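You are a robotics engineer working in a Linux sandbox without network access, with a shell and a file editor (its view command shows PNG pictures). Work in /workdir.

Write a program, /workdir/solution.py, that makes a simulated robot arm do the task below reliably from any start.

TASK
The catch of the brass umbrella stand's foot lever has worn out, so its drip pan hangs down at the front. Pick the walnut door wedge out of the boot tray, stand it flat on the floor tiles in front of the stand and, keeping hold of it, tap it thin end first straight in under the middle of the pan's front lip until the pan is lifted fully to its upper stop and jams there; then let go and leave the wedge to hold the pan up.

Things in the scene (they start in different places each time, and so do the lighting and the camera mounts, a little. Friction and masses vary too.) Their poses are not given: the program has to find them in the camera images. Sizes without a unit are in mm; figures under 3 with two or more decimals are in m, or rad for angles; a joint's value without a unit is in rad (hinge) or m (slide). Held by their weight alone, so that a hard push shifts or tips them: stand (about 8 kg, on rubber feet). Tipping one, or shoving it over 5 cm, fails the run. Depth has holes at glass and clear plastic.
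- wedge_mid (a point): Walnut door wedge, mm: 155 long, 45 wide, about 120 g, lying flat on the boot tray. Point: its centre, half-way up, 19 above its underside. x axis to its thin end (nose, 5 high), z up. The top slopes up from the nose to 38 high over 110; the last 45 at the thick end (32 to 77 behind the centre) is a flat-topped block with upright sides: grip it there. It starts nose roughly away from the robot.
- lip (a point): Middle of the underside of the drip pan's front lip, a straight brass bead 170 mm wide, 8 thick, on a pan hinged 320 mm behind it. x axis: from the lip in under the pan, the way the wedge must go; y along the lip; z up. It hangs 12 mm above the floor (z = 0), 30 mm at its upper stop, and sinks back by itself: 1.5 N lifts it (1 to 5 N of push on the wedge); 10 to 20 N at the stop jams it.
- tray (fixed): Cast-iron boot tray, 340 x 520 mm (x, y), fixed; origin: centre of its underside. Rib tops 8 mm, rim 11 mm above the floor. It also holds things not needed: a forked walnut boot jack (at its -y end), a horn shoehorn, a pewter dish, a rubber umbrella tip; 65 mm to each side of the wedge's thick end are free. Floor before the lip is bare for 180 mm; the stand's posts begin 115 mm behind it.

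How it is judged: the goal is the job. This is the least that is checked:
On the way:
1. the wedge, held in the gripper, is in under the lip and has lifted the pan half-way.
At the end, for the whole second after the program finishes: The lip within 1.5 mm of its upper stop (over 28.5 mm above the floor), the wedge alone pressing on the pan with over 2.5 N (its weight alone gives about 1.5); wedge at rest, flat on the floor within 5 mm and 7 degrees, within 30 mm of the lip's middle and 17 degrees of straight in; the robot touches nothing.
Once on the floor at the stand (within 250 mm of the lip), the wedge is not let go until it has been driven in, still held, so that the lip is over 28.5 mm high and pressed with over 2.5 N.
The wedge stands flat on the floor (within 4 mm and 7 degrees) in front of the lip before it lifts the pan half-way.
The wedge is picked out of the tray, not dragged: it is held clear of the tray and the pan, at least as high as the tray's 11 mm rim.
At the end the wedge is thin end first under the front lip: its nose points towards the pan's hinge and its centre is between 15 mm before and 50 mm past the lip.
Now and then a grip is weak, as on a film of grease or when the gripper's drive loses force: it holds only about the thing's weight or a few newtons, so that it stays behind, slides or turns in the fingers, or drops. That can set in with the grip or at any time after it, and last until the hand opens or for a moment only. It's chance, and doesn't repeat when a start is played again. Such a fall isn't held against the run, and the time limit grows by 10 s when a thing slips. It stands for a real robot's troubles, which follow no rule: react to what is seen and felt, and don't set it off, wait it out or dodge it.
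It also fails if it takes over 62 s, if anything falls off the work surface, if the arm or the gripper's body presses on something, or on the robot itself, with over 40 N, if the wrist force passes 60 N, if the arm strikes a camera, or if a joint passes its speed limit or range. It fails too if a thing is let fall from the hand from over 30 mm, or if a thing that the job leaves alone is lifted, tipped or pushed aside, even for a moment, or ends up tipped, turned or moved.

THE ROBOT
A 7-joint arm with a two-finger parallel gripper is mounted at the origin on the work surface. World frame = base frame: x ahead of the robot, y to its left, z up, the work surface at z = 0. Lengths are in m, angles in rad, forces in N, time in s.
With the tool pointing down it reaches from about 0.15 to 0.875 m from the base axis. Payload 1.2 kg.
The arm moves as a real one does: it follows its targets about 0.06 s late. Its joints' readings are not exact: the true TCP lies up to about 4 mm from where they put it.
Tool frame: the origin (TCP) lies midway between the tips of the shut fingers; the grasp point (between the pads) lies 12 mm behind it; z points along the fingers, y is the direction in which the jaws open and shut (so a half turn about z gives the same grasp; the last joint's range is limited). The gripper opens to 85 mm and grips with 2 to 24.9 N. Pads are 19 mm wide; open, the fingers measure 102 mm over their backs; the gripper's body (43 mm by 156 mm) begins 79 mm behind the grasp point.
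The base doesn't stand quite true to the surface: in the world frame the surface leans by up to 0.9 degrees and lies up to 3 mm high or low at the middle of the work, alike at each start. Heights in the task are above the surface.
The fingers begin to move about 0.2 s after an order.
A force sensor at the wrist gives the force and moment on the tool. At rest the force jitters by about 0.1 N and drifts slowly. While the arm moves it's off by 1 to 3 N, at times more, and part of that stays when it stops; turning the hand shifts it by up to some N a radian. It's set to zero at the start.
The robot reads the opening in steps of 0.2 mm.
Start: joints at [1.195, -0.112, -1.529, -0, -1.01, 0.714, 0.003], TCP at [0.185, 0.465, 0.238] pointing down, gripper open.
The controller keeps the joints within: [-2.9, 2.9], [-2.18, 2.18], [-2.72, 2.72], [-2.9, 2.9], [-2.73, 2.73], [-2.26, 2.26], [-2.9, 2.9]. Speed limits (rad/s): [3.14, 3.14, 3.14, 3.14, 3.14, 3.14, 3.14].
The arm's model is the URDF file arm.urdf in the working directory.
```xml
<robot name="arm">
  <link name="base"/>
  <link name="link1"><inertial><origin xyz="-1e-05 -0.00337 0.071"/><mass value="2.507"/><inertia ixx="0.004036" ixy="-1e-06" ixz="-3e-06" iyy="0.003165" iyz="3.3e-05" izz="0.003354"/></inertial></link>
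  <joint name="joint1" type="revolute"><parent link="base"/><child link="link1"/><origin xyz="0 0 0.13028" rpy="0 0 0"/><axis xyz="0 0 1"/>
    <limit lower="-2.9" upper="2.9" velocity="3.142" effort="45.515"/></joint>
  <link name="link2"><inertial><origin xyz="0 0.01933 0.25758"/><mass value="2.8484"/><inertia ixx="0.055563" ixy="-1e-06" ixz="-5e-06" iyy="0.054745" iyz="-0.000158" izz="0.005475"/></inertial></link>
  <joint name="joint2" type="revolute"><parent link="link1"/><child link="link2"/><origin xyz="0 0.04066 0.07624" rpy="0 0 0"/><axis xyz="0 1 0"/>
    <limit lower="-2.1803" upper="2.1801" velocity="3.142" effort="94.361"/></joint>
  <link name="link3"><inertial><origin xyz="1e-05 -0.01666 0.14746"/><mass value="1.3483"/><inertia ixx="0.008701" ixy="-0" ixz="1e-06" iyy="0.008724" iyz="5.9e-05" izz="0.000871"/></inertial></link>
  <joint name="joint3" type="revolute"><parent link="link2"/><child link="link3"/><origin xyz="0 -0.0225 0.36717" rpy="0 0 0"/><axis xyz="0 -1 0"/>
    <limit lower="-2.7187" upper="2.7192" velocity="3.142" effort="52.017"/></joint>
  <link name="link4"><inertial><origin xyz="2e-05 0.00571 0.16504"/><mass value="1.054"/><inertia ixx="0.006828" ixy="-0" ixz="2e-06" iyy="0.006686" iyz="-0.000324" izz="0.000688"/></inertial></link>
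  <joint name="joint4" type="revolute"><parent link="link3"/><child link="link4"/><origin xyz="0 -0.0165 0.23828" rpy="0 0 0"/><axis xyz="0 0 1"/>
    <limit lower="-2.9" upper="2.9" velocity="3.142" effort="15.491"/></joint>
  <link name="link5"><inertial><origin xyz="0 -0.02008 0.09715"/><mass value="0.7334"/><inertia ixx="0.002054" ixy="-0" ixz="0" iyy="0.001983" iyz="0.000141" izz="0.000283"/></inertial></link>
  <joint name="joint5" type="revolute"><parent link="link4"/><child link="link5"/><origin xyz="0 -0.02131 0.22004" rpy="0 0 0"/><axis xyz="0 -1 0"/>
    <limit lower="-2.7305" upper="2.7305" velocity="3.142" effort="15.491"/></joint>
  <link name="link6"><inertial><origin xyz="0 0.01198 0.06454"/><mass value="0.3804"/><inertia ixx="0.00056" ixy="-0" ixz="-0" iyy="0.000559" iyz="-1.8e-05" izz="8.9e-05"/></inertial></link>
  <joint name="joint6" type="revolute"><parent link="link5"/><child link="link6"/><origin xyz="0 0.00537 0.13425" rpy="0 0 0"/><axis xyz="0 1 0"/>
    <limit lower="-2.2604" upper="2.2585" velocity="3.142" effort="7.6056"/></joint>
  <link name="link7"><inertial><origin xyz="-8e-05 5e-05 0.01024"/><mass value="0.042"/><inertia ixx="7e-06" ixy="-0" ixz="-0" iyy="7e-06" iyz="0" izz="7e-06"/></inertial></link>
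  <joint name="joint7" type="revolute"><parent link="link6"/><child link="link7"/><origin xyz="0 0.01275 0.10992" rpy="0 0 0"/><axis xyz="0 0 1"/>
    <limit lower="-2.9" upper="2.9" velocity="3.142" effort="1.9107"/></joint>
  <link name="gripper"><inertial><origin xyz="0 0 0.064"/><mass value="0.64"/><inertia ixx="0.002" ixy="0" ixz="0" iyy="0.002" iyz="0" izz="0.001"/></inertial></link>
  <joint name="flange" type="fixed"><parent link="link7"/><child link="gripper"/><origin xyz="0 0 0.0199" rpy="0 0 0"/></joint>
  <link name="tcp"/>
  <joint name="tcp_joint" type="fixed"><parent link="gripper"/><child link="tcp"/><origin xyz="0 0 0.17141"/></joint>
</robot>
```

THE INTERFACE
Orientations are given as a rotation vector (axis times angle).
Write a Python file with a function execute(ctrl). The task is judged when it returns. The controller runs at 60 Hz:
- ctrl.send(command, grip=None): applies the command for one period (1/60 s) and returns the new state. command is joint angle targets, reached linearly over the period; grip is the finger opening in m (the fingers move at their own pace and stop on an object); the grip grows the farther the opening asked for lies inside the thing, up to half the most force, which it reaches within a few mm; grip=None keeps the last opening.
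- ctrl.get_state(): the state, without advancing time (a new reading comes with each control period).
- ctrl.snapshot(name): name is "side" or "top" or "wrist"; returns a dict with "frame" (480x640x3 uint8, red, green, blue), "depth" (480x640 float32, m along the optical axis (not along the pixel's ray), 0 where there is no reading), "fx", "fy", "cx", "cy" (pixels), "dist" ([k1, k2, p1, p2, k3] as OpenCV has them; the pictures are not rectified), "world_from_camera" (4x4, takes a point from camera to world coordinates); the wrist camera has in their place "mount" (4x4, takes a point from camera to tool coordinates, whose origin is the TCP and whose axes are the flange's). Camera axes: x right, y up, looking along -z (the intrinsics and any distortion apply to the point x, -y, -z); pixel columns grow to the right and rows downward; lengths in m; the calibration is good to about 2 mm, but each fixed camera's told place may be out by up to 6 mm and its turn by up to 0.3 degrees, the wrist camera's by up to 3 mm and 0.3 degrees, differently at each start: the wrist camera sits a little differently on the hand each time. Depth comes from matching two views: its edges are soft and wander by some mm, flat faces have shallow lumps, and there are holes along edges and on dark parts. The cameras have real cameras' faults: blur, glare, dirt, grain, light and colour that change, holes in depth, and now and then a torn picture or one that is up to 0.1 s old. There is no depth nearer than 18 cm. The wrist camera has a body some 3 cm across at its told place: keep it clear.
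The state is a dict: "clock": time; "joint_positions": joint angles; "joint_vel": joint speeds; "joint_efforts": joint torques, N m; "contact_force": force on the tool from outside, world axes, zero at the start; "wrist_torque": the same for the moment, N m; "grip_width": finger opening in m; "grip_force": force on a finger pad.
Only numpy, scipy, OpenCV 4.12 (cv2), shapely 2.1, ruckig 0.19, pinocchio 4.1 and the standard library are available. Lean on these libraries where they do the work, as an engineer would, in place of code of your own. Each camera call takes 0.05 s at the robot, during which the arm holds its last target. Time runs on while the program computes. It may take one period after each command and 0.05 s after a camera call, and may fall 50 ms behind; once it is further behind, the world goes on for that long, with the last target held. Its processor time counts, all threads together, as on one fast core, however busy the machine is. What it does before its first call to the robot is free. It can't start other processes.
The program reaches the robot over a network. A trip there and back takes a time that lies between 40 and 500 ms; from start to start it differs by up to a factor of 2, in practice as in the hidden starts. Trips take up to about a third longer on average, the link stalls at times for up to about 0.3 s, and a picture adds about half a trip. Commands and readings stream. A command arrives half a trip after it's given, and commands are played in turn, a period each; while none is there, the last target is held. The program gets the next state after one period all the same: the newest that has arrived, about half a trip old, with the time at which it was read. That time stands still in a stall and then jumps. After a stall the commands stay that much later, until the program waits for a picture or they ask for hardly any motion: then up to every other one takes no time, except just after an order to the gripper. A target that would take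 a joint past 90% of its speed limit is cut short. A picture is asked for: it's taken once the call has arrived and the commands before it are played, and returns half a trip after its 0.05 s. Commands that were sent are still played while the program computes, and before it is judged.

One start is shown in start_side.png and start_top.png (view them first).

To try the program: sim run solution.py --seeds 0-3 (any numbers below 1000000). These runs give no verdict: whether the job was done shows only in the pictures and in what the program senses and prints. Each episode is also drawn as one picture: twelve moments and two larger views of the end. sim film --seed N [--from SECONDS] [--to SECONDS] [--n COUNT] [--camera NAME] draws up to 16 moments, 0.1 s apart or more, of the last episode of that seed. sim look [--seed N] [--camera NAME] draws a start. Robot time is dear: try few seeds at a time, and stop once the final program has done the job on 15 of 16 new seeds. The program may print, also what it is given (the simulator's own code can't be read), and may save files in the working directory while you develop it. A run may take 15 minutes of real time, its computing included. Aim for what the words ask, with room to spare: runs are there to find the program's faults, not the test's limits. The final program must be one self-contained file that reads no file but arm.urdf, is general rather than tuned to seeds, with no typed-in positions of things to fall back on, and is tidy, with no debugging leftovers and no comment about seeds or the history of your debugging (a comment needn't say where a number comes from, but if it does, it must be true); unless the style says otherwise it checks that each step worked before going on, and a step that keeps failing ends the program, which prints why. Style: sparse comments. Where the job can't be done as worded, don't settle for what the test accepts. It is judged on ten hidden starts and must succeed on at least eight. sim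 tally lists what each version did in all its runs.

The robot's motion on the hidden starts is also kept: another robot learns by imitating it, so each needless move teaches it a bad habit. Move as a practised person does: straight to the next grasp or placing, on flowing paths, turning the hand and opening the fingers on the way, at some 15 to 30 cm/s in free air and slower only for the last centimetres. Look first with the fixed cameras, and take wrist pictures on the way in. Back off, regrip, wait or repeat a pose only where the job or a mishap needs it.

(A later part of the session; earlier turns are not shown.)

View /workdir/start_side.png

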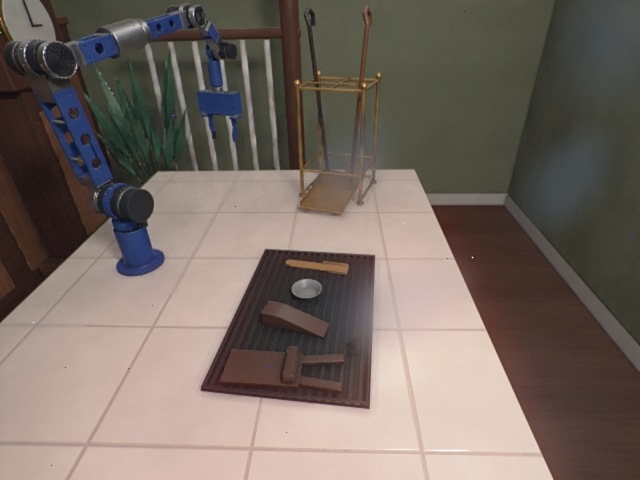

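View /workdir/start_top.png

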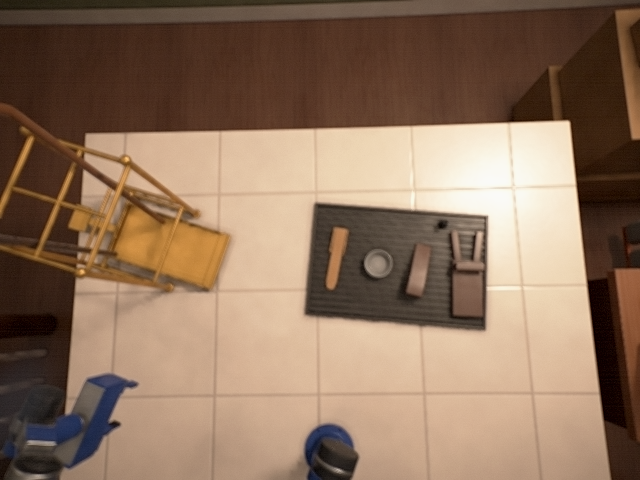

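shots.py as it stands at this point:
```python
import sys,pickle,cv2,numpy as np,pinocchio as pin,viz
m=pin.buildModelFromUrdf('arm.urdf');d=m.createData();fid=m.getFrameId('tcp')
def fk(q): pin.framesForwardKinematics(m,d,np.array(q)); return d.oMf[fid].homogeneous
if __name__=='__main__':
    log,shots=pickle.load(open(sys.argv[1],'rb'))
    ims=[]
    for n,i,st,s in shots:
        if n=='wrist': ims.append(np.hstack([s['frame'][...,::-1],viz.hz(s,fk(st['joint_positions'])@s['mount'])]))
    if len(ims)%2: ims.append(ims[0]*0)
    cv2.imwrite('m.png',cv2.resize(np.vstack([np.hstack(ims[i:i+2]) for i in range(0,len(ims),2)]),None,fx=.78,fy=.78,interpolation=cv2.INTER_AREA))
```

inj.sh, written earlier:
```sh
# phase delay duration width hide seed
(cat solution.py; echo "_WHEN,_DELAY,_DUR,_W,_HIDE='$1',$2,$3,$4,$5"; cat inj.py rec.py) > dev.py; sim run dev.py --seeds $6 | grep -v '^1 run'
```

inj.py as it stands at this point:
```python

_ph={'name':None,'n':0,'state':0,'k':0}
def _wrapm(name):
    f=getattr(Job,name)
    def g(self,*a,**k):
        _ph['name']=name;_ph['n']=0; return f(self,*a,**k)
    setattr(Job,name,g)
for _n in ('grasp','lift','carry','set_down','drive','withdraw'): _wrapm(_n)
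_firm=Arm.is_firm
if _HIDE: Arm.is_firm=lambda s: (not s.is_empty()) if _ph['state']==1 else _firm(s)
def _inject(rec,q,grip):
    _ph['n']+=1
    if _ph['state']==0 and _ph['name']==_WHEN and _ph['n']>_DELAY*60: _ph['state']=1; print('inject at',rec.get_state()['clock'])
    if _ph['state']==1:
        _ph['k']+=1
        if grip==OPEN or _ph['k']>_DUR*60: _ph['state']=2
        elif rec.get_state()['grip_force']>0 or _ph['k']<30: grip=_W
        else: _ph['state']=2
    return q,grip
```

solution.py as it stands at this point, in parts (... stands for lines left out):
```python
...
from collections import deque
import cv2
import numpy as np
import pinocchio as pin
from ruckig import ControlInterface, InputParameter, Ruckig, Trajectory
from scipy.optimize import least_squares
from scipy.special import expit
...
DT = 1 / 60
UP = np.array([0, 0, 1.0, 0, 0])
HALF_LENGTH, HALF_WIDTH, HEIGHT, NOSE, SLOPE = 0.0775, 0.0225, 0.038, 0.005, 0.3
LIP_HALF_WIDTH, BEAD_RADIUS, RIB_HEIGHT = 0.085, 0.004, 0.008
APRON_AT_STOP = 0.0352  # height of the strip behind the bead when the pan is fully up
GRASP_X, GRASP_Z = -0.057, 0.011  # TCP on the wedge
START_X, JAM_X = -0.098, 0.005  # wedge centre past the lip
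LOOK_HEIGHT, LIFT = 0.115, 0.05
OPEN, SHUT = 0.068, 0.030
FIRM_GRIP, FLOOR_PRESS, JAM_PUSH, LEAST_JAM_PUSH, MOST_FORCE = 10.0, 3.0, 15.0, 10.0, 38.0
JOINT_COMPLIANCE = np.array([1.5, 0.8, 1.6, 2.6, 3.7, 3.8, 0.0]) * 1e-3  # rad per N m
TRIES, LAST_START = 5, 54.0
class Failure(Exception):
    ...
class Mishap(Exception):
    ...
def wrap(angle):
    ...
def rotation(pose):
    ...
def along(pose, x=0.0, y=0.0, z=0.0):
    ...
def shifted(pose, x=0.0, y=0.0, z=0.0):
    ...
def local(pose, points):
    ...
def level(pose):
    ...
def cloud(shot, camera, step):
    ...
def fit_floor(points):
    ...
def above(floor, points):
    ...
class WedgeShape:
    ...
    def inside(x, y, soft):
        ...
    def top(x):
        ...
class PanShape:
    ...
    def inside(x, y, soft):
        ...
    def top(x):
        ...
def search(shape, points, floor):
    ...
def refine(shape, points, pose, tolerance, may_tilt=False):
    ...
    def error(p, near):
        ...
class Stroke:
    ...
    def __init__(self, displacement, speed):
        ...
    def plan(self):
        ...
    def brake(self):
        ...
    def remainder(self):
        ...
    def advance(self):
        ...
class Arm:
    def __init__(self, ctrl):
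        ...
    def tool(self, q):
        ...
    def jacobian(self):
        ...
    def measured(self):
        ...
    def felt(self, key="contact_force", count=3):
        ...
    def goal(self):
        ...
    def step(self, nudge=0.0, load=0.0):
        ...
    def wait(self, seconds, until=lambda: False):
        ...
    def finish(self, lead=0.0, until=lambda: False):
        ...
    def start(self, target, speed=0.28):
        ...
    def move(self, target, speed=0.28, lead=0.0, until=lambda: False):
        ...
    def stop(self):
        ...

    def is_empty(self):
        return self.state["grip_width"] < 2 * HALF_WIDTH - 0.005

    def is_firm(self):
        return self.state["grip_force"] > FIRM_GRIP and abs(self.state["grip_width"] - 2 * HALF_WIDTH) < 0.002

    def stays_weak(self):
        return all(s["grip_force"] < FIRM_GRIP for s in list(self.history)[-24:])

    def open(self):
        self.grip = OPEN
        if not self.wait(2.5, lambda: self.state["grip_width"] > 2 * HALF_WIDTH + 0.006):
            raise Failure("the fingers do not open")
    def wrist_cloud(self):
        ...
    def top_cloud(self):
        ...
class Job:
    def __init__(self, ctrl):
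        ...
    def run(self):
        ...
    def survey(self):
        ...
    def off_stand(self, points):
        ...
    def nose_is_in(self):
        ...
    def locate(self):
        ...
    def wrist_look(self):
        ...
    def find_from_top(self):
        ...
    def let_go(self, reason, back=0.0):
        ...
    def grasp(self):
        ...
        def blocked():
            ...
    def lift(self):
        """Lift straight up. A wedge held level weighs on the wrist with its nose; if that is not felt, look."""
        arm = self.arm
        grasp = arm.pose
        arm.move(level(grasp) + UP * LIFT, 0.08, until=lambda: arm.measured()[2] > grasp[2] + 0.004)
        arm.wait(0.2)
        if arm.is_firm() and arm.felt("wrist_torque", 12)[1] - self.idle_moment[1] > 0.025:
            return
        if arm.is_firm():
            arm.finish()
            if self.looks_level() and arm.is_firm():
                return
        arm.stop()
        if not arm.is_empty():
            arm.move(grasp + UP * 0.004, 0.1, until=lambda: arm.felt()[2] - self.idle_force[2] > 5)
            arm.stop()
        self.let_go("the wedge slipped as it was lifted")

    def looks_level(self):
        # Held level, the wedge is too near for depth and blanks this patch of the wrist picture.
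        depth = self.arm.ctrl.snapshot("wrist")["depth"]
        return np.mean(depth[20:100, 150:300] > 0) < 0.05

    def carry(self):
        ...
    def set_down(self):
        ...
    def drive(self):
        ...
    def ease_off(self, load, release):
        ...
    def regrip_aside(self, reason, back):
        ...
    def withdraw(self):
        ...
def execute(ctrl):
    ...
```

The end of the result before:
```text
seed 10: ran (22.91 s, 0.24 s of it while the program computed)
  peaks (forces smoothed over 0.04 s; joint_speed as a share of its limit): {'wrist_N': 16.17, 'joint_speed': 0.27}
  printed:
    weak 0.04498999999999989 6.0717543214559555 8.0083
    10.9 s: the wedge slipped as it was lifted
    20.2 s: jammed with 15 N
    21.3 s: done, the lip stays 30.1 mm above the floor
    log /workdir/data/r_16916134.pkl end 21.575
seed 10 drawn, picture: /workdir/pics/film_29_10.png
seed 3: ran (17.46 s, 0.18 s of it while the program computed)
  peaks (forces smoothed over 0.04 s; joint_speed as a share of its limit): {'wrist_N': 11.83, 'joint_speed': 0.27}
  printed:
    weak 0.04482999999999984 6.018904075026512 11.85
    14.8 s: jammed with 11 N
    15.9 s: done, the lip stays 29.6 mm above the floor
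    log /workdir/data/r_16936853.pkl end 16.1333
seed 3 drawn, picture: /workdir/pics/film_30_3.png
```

```bash
cd /workdir; python3 plot.py data/r_16916134.pkl 6 17; python3 shots.py data/r_16916134.pkl
```

View /workdir/p.png

View /workdir/m.png

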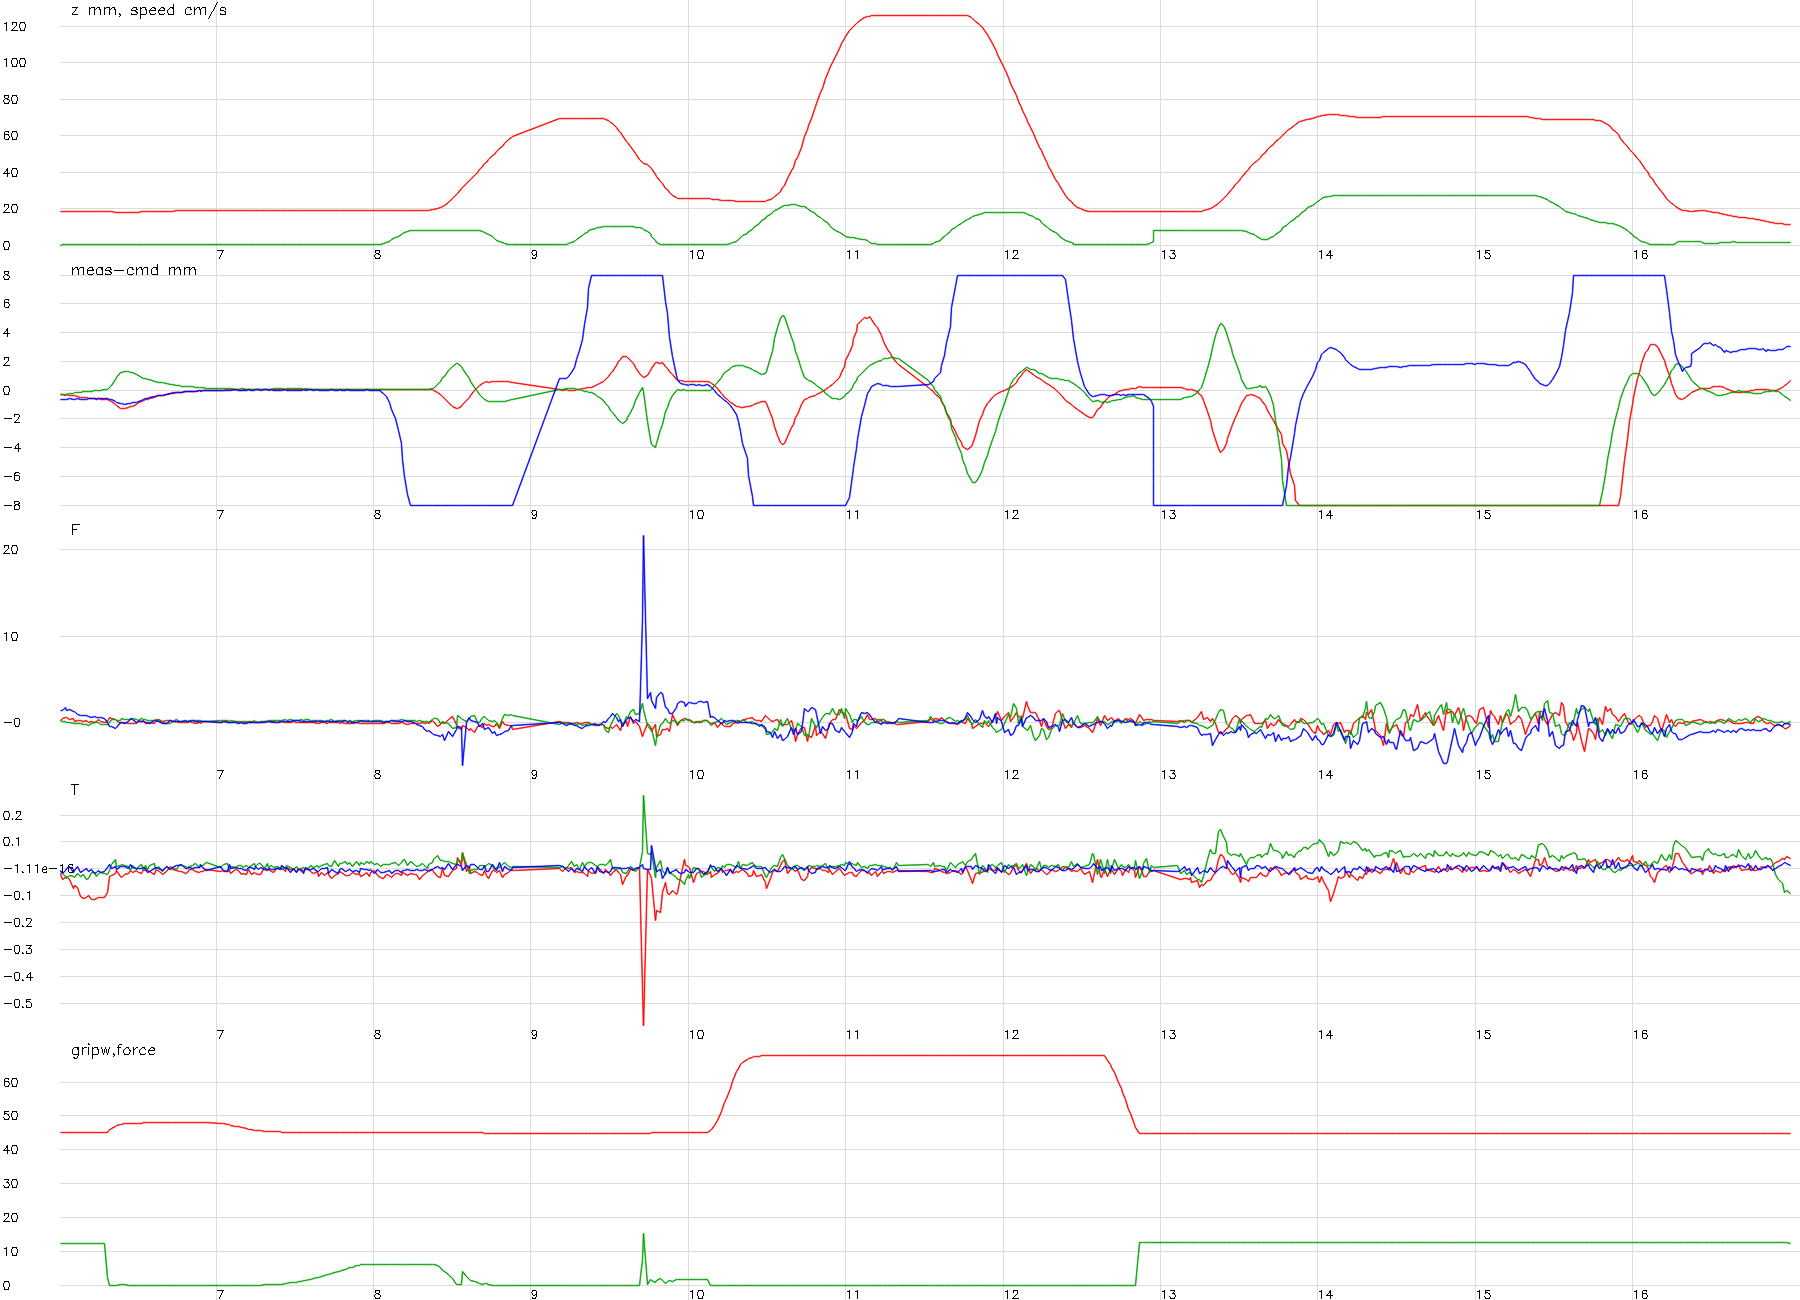

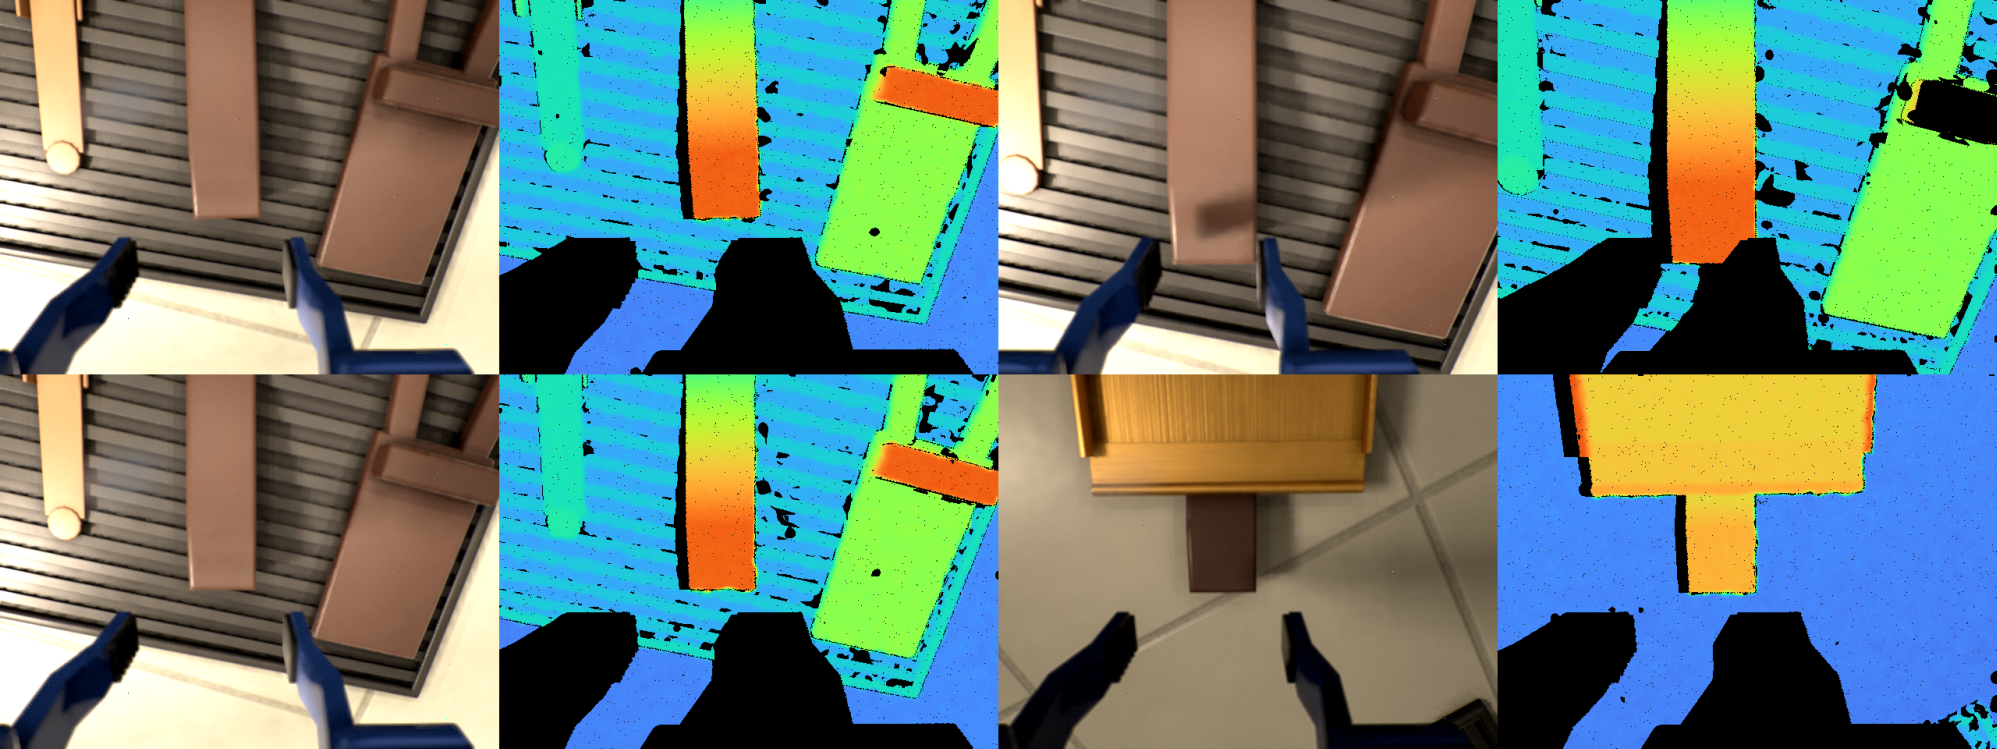

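```bash
cd /workdir; python3 - <<'E'
s=open('solution.py').read()
def R(a,b):
    global s
    assert s.count(a)==1,a
    s=s.replace(a,b)
R('''        return self.state["grip_width"] < 2 * HALF_WIDTH - 0.005
''','''        return self.state["grip_width"] < 2 * HALF_WIDTH - 0.005 or self.stays_weak(0.1, 8)
''')
R('''    def stays_weak(self):
        return all(s["grip_force"] < FIRM_GRIP for s in list(self.history)[-24:])''','''    def stays_weak(self, force=FIRM_GRIP, count=24):
        return all(s["grip_force"] < force for s in list(self.history)[-count:])''')
R("arm.move(grasp + UP * 0.004, 0.1, until=lambda: arm.felt()[2] - self.idle_force[2] > 5)","arm.move(grasp + UP * 0.004, 0.06, until=lambda: arm.is_empty() or arm.felt()[2] - self.idle_force[2] > 5)")
open('solution.py','w').write(s)
s=open('inj.py').read()
s=s.replace("def _inject","_sw=Arm.stays_weak\nif _HIDE: Arm.stays_weak=lambda s,*a: False if _ph['name'] in('drive','set_down') else _sw(s,*a)\ndef _inject").replace(" or _ph['k']<30"," or _ph['k']<200")
open('inj.py','w').write(s)
E
sh inj.sh drive .45 .9 .0458 1 3
cat > droop.py <<'E'

_g0,_l0=Job.grasp,Job.lift;_n=[0]
def _g(self):
    _n[0]+=1
    if _n[0]==1:
        t=shifted(self.wedge,GRASP_X,0,GRASP_Z+.004); t[4]=-.3; self.wedge=shifted(t,-GRASP_X,0,-GRASP_Z)
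    _g0(self)
def _l(self):
    if _n[0]>1: return _l0(self)
    a=self.arm; a.move(a.pose+UP*LIFT); print('level-held patch ok?', end=' '); a.move(level(a.pose)); print('looks_level',self.looks_level())
Job.grasp,Job.lift=_g,_l
E
cat solution.py droop.py rec.py > dev.py; sim run dev.py --seeds 11; sh inj.sh carry 1.1 .5 .05 0 4
```

```text
seed 3: ran (27.08 s, 0.21 s of it while the program computed)
  peaks (forces smoothed over 0.04 s; joint_speed as a share of its limit): {'wrist_N': 16.85, 'joint_speed': 0.27}
  printed:
    inject at 9.6917
    16.3 s: no jam: 2 N at +20 mm from the stop
    24.6 s: jammed with 15 N
    25.6 s: done, the lip stays 29.8 mm above the floor
    log /workdir/data/r_17114849.pkl end 25.7583
seed 3 drawn, picture: /workdir/pics/film_31_3.png
seed 11: ran (15.36 s, 0.17 s of it while the program computed)
  peaks (forces smoothed over 0.04 s; joint_speed as a share of its limit): {'wrist_N': 17.52, 'joint_speed': 0.23}
  printed:
    level-held patch ok? looks_level False
    12.6 s: jammed with 15 N
    13.7 s: done, the lip stays 30.1 mm above the floor
    log /workdir/data/r_17135889.pkl end 14.0167
seed 11 drawn, picture: /workdir/pics/film_32_11.png
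1 run
seed 4: ran (19.55 s, 0.19 s of it while the program computed)
  peaks (forces smoothed over 0.04 s; joint_speed as a share of its limit): {'wrist_N': 20.73, 'joint_speed': 0.27}
  printed:
    inject at 7.475
    9.1 s: the wedge dropped on the way
    16.8 s: jammed with 15 N
    17.9 s: done, the lip stays 29.9 mm above the floor
    log /workdir/data/r_17158625.pkl end 18.2167
seed 4 drawn, picture: /workdir/pics/film_33_4.png
```

```bash
cd /workdir; sim film --seed 3 --from 10.5 --to 24 --n 16 --camera top; cp $(ls -t pics/*|head -1) f.png
cat > stats.py <<'E'
import sys,pickle,numpy as np
from solution import *
from shots import fk
# independent check of the end state from the last wrist picture, plus touch-down error
for f in sys.argv[1:]:
    log,shots=pickle.load(open(f,'rb'))
    n,i,st,s=shots[-1]; T=fk(st['joint_positions']); P=cloud(s,T@s['mount'],2); fl=fit_floor(P)
    hand=np.r_[T[:2,3],fl@[*T[:2,3],1],np.arctan2(-T[0,1],T[1,1]),0]
    class Up(PanShape):
        window=(-.03,.03,.12); anchor=.015
        top=staticmethod(lambda x:.035+0*x)
    x,y,_=local(hand,P)
    l=refine(Up,P[abs(y)>.033],shifted(hand,.05),1)
    w=refine(WedgeShape,P[local(l,P)[0]<-.01],shifted(hand,.057),1)
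    Pt=np.vstack([cloud(q[3],q[3]['world_from_camera'],1) for q in shots[:2]]); ft=fit_floor(Pt)
    n,i,st,s=shots[2]; T=fk(st['joint_positions']); w0=refine(WedgeShape,cloud(s,T@s['mount'],3),shifted(np.r_[T[:3,3],np.arctan2(-T[0,1],T[1,1]),0],.065,0,-.115),1,True)
    lz=ft@[*l[:2],1]+above(ft,w0)-RIB_HEIGHT
    Z=np.array([fk(q[2]['joint_positions'])[:3,3] for q in log]); xx,yy,_=local(l,Z); m=(abs(xx+.14)<.01)&(abs(yy)<.015)&(Z[:,2]<.03)
    Q=np.array([q[0] for q in log])
    print(f,'centre past lip %.1f side %.1f yaw %.1f | touch err %.1f'%(*local(l,w)[:2]*1000,np.degrees(w[3]-l[3]),(np.median(Z[m,2])-lz-GRASP_Z)*1000),'qmax',abs(Q).max(0).round(2),'pics',len(shots))
E
OMP_NUM_THREADS=1 python3 stats.py data/r_171* data/r_167* data/r_169* data/r_884* data/r_156* data/r_163*
```

View /workdir/f.png

```text
picture: /workdir/pics/part_0_3.png
data/r_17114849.pkl centre past lip 5.8 side 4.8 yaw -1.8 | touch err 0.3 qmax [1.2  0.95 2.5  0.01 1.15 0.71 0.92] pics 5
data/r_17135889.pkl centre past lip 4.1 side 2.6 yaw -3.0 | touch err 1.6 qmax [1.2  0.42 2.17 0.06 1.07 0.71 0.53] pics 5
data/r_17158625.pkl centre past lip 5.5 side 0.4 yaw -1.5 | touch err -1.9 qmax [1.2  0.38 1.87 0.01 1.07 0.71 0.67] pics 6
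data/r_16710625.pkl centre past lip 7.5 side -12.3 yaw -2.4 | touch err -3.5 qmax [1.2  0.58 1.98 0.01 1.14 0.71 0.94] pics 4
data/r_16730752.pkl centre past lip 5.1 side 7.5 yaw -2.7 | touch err -0.3 qmax [1.2  0.39 2.03 0.01 1.07 0.71 0.53] pics 4
data/r_16763015.pkl centre past lip 5.4 side 0.3 yaw -2.3 | touch err -3.4 qmax [1.2  0.53 1.95 0.03 1.12 0.71 1.15] pics 7
data/r_16916134.pkl centre past lip 5.2 side 5.3 yaw -0.5 | touch err -3.4 qmax [1.2  0.58 1.98 0.01 1.14 0.71 0.94] pics 6
data/r_16936853.pkl centre past lip 5.1 side 4.1 yaw -2.0 | touch err 0.9 qmax [1.2  0.62 2.02 0.01 1.15 0.71 0.92] pics 4
data/r_88470048.pkl centre past lip 4.7 side -0.2 yaw -0.3 | touch err -1.1 qmax [1.2  0.38 1.87 0.01 1.07 0.71 0.68] pics 4
data/r_88470631.pkl centre past lip 5.2 side 0.1 yaw 0.1 | touch err -1.2 qmax [1.2  0.37 1.98 0.01 1.07 0.71 0.68] pics 4
data/r_88471443.pkl centre past lip 5.7 side 4.5 yaw -2.2 | touch err 0.5 qmax [1.2  0.62 2.02 0.01 1.15 0.71 0.92] pics 4
data/r_15628195.pkl centre past lip 4.3 side 4.7 yaw -0.7 | touch err 0.8 qmax [1.2  0.47 1.99 0.04 1.09 0.71 0.96] pics 5
data/r_15628280.pkl centre past lip 5.1 side 1.9 yaw 1.4 | touch err -0.7 qmax [1.2  0.48 2.04 0.03 1.09 0.71 0.76] pics 5
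data/r_15661089.pkl centre past lip 5.1 side -5.9 yaw 1.4 | touch err -1.8 qmax [1.2  0.62 2.02 0.02 1.15 0.71 0.84] pics 6
data/r_16388269.pkl centre past lip -12.0 side 5.6 yaw -7.8 | touch err nan qmax [1.2  0.48 2.04 0.01 1.09 0.71 0.76] pics 3
data/r_16388527.pkl centre past lip -28.3 side 20.1 yaw 25.2 | touch err nan qmax [1.2  0.55 1.96 0.01 1.13 0.71 1.04] pics 3
data/r_16390446.pkl centre past lip -35.3 side 10.5 yaw 20.9 | touch err nan qmax [1.2  0.53 1.98 0.01 1.12 0.71 0.79] pics 3
numpy/_core/fromnumeric.py:3860: RuntimeWarning: Mean of empty slice.
  return _methods._mean(a, axis=axis, dtype=dtype,
numpy/_core/_methods.py:144: RuntimeWarning: invalid value encountered in scalar divide
  ret = ret.dtype.type(ret / rcount)
```

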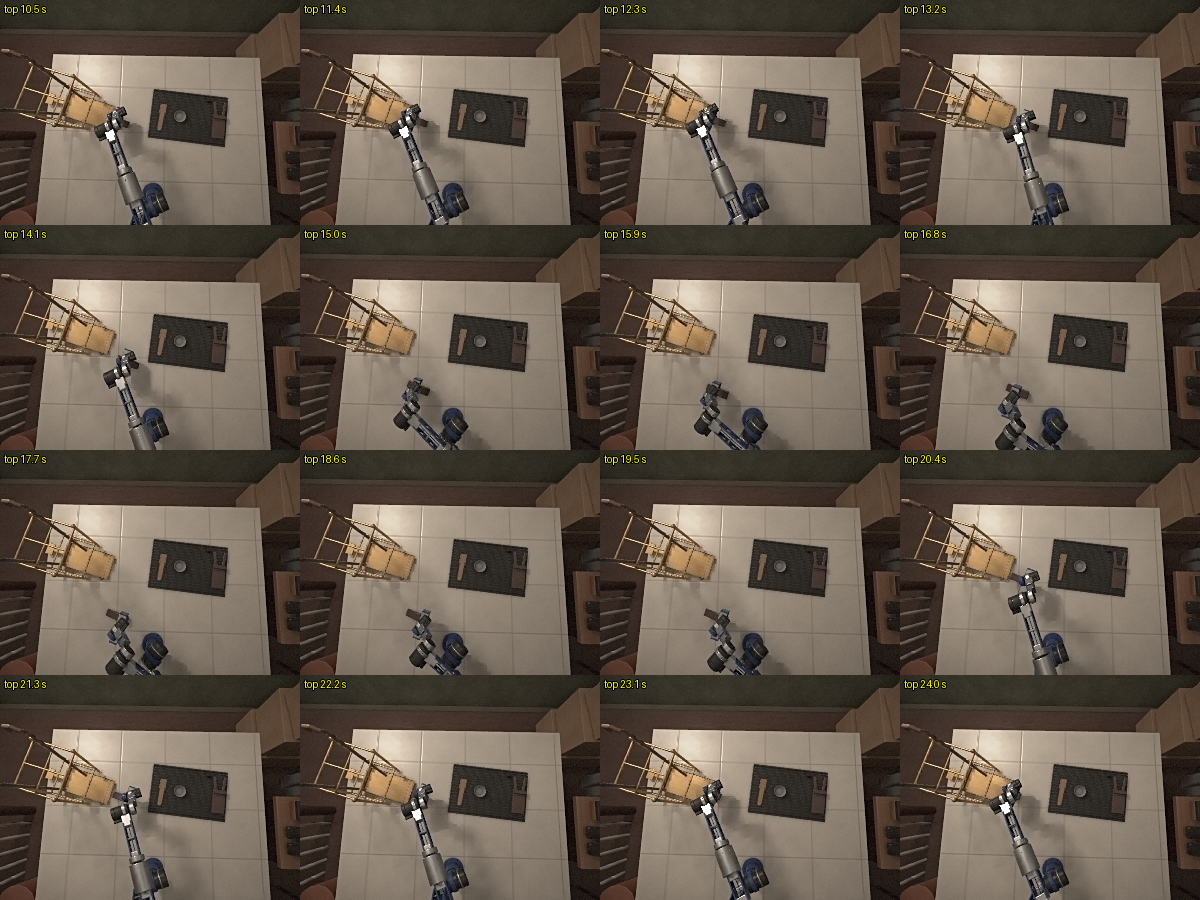

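```bash
cd /workdir; python3 - <<'E'
import pickle,glob,numpy as np
from shots import fk
for f in sorted(glob.glob('data/r_*')):
    log,shots=pickle.load(open(f,'rb'))
    S=[l[2] for l in log]; g=[l[1] for l in log]
    for i in range(1,len(g)):
        if g[i]==.03 and g[i-1]==.068 and S[i]['clock']<16:
            R=fk(log[i][0])[:3,:3]*[-1,1,-1]; T=np.array([s['wrist_torque'] for s in S])@R[:,1]
            z0=fk(log[i+12][0])[2,3]; k=next((k for k in range(i+25,len(S)) if fk(S[k]['joint_positions'])[2,3]>z0+.004),None)
            if k: print(f,round(S[i]['clock'],1),'mean %.3f median %.3f'%(T[k+1:k+13].mean()-T[i-30:i].mean(),np.median(T[k+1:k+13])-np.median(T[i-30:i])),round(S[k+12]['grip_force'],1))
for f,k in [('88270342',3),('88028256',3),('17135889',3)]:
    d=pickle.load(open(f'data/r_{f}.pkl','rb'))[1][k][3]['depth'][20:100]>0
    c=d.mean(0); print(f,'valid up to col',np.where(c[:260]>.5)[0].max(),'from',260+np.where(c[260:]>.5)[0].min(),d[:,150:300].mean(),d[:,160:300].mean())
E
```

```text
data/r_15628195.pkl 4.7 mean 0.074 median 0.029 12.4
data/r_15628280.pkl 4.4 mean 0.057 median 0.020 12.4
data/r_15661089.pkl 5.2 mean 0.013 median 0.015 0.0
data/r_15661089.pkl 8.9 mean 0.047 median 0.030 12.4
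data/r_16242910.pkl 5.4 mean 0.042 median 0.024 12.4
data/r_16247333.pkl 4.3 mean 0.051 median 0.018 12.4
data/r_16388269.pkl 4.3 mean 0.062 median 0.033 12.4
data/r_16388527.pkl 5.4 mean 0.042 median 0.030 12.4
data/r_16390446.pkl 4.9 mean 0.046 median 0.031 12.4
data/r_16710625.pkl 5.4 mean 0.054 median 0.041 10.3
data/r_16730752.pkl 4.4 mean 0.056 median 0.025 12.4
data/r_16763015.pkl 5.3 mean 0.037 median 0.019 12.4
data/r_16763015.pkl 12.9 mean 0.036 median 0.027 12.4
data/r_16916134.pkl 5.4 mean 0.005 median 0.008 0.3
data/r_16916134.pkl 12.4 mean 0.058 median 0.043 12.4
data/r_16936853.pkl 5.1 mean 0.047 median 0.038 12.4
data/r_17114849.pkl 5.1 mean 0.047 median 0.039 12.4
data/r_17135889.pkl 4.8 mean 0.105 median 0.091 12.4
data/r_17158625.pkl 4.5 mean 0.017 median 0.004 12.4
data/r_17158625.pkl 10.9 mean 0.044 median 0.025 12.4
data/r_88470048.pkl 4.5 mean 0.036 median 0.014 12.4
data/r_88470631.pkl 4.4 mean 0.032 median 0.015 12.4
data/r_88471443.pkl 5.1 mean 0.056 median 0.034 12.4
88270342 valid up to col 117 from 342 0.0 0.0
88028256 valid up to col 131 from 344 0.0 0.0
17135889 valid up to col 183 from 341 0.22175 0.17044642857142858
```

```bash
cd /workdir; cat > mom.py <<'E'
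import pickle,glob,numpy as np,pinocchio as pin
from shots import *
runs=[];A=[];B=[]
for f in sorted(glob.glob('data/r_*')):
    log,shots=pickle.load(open(f,'rb'))
    log=[l for i,l in enumerate(log) if i==0 or l[2]['clock']>log[i-1][2]['clock']]
    S=[l[2] for l in log]; g=[l[1] for l in log]
    for i in range(1,len(g)):
        if g[i]==.03 and g[i-1]==.068 and S[i]['clock']<16:
            R=fk(log[i][0])[:3,:3]*[-1,1,-1]; T=np.array([s['wrist_torque'] for s in S])@R[:,1]
            z0=fk(log[i+12][0])[2,3]; Z=np.array([fk(s['joint_positions'])[2,3] for s in S])-z0
            k=next((k for k in range(i+25,len(S)) if Z[k]>.004),None)
            if not k: continue
            V=np.array([pin.computeFrameJacobian(m,d,s['joint_positions'],fid,pin.LOCAL_WORLD_ALIGNED)@s['joint_vel'] for s in S]); V=np.c_[V[:,:3]@R[:,0],V[:,3:]@R[:,1]]
            t=np.array([s['clock'] for s in S]); runs.append((f,i,k,T,V,t,S))
            a=np.array([(V[j+4]-V[j])/(t[j+4]-t[j]) for j in range(i-40,i)]); b=np.array([T[j+1:j+5].mean() for j in range(i-40,i)]); A.append(a-a.mean(0));B.append(b-b.mean())
A=np.vstack(A);B=np.hstack(B);c=np.linalg.lstsq(A,B,rcond=None)[0];print(c,B.std(),(B-A@c).std())
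for f,i,k,T,V,t,S in runs:
    M=lambda a,b:T[a+1:b+1].mean()-(V[b]-V[a])/(t[b]-t[a])@c
    print(f,'early %.3f later %.3f carry %.3f'%(M(k,k+12)-M(i-30,i),M(k+5,k+17)-M(i-30,i),M(k+17,k+35)-M(i-30,i)),round(S[k+12]['grip_force'],1),((T[k-3:k+16]-M(i-30,i))*1000).round().astype(int))
E
python3 -c "
import numpy as np;np.set_printoptions(linewidth=200);exec(open('mom.py').read())"
```

```text
[0.04630901 0.00470652] 0.01740884219107634 0.008804190037396256
data/r_15628195.pkl early 0.052 later 0.036 carry 0.049 12.4 [  9  33  29  62 210 172 149  76  19  28  25  14  26  35  23  21  14  36  35]
data/r_15628280.pkl early 0.039 later 0.025 carry 0.040 12.4 [-21  25  22 151 190 168 110  51   9  14  12   6  19  27   8  12  -2  14  21]
data/r_15661089.pkl early 0.004 later 0.001 carry -0.009 0.0 [-33   0  12   5  14   0  11  24  13   5  12  -8  14  30 -17 -22 -10 -18 -10]
data/r_15661089.pkl early 0.036 later 0.028 carry 0.024 12.4 [  9   4  14  87 113 124 111  33  25  39  30  12  15  17   0  13  18  20  29]
data/r_16242910.pkl early 0.034 later 0.030 carry 0.035 12.4 [34 32 76 84 91 78 56 55 20 23  6 11 18 21 34 18 31 27 41]
data/r_16247333.pkl early 0.032 later 0.020 carry 0.039 12.4 [ 35  26  32 155 158 180  94  43  18  10  12   8  12  12 -14  -1  22  13  19]
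data/r_16388269.pkl early 0.043 later 0.031 carry 0.042 12.4 [  8  28  16 146 138 175 114  55  33  25  33  28   8  15  20  16  23  18  25]
data/r_16388527.pkl early 0.034 later 0.031 carry 0.039 12.4 [26 42 53 90 71 88 42 39 19 26 28 22 22 18 23 29 21 48 38]
data/r_16390446.pkl early 0.040 later 0.036 carry 0.037 12.4 [ -8   1   2  84 114 112  49 126 -16  20  25  21  30  19  32  43  32  55  33]
data/r_16710625.pkl early 0.047 later 0.043 carry 0.045 10.3 [39 51 37 49 49 90 89 89 56 40 38 39 43 34 33 31 26 38 40]
data/r_16730752.pkl early 0.036 later 0.025 carry 0.030 12.4 [-24  10  14 113 150 116  82  34  80  18   5  14  12  19  30  11  14  38  19]
data/r_16763015.pkl early 0.027 later 0.020 carry 0.025 12.4 [29 25 19 13 52 65 80 59 45 11 10 11 15 13 28  9 21 26 -1]
data/r_16763015.pkl early 0.026 later 0.022 carry 0.027 12.4 [-15  12  15  35  40  24 105  41  20  32  32  18  26  17   5  13  15   1  19]
data/r_16916134.pkl early -0.002 later -0.006 carry -0.001 0.2 [ 17  19  13  16   6   3  19  16  44   3 -32 -21 -15 -15   1   1  -4  -1   9]
data/r_16916134.pkl early 0.050 later 0.042 carry 0.050 12.4 [ 61  47  47 128 136 112  86  53  41  44  43  37  48  38   7  24  33  33  39]
data/r_16936853.pkl early 0.041 later 0.034 carry 0.046 12.4 [ 32  52  37  95 125  94  63  40  27  21  34  20  35  39  18  16  16  30  29]
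data/r_17114849.pkl early 0.040 later 0.041 carry 0.046 12.4 [ 48  14  94 110 114  72  47  16  29  20  36  39  33  46  29  23  20  43  44]
data/r_17135889.pkl early 0.099 later 0.087 carry 0.097 12.4 [ 65  69  98 150 188 172 169 153 120  95 100  85  77  85  71  50  80  82  81]
data/r_17158625.pkl early 0.021 later 0.025 carry 0.025 12.4 [ 23   9  96 142 112  42  38  14   0  -1  -8  -3   6  16  24  27  33  55  64]
data/r_17158625.pkl early 0.036 later 0.026 carry 0.031 12.4 [ 20  24  11 125 150 112  65  24  22   3   7  21  18  26  28  25  28  17  12]
data/r_88470048.pkl early 0.021 later 0.022 carry 0.020 12.4 [  7  16 151 170 134  86  25  10  -1  14  15  13  -1   6  -4  12   8  14  29]
data/r_88470631.pkl early 0.029 later 0.030 carry 0.031 12.4 [ 20  23  87 166 176  93  41  17  16  -2  12  11  13  12  15  13  33  22  20]
data/r_88471443.pkl early 0.044 later 0.032 carry 0.040 12.4 [ 35  39  27  65 112 109 100  67  41  28  23  19  33  25  23  30  22  26  11]
```

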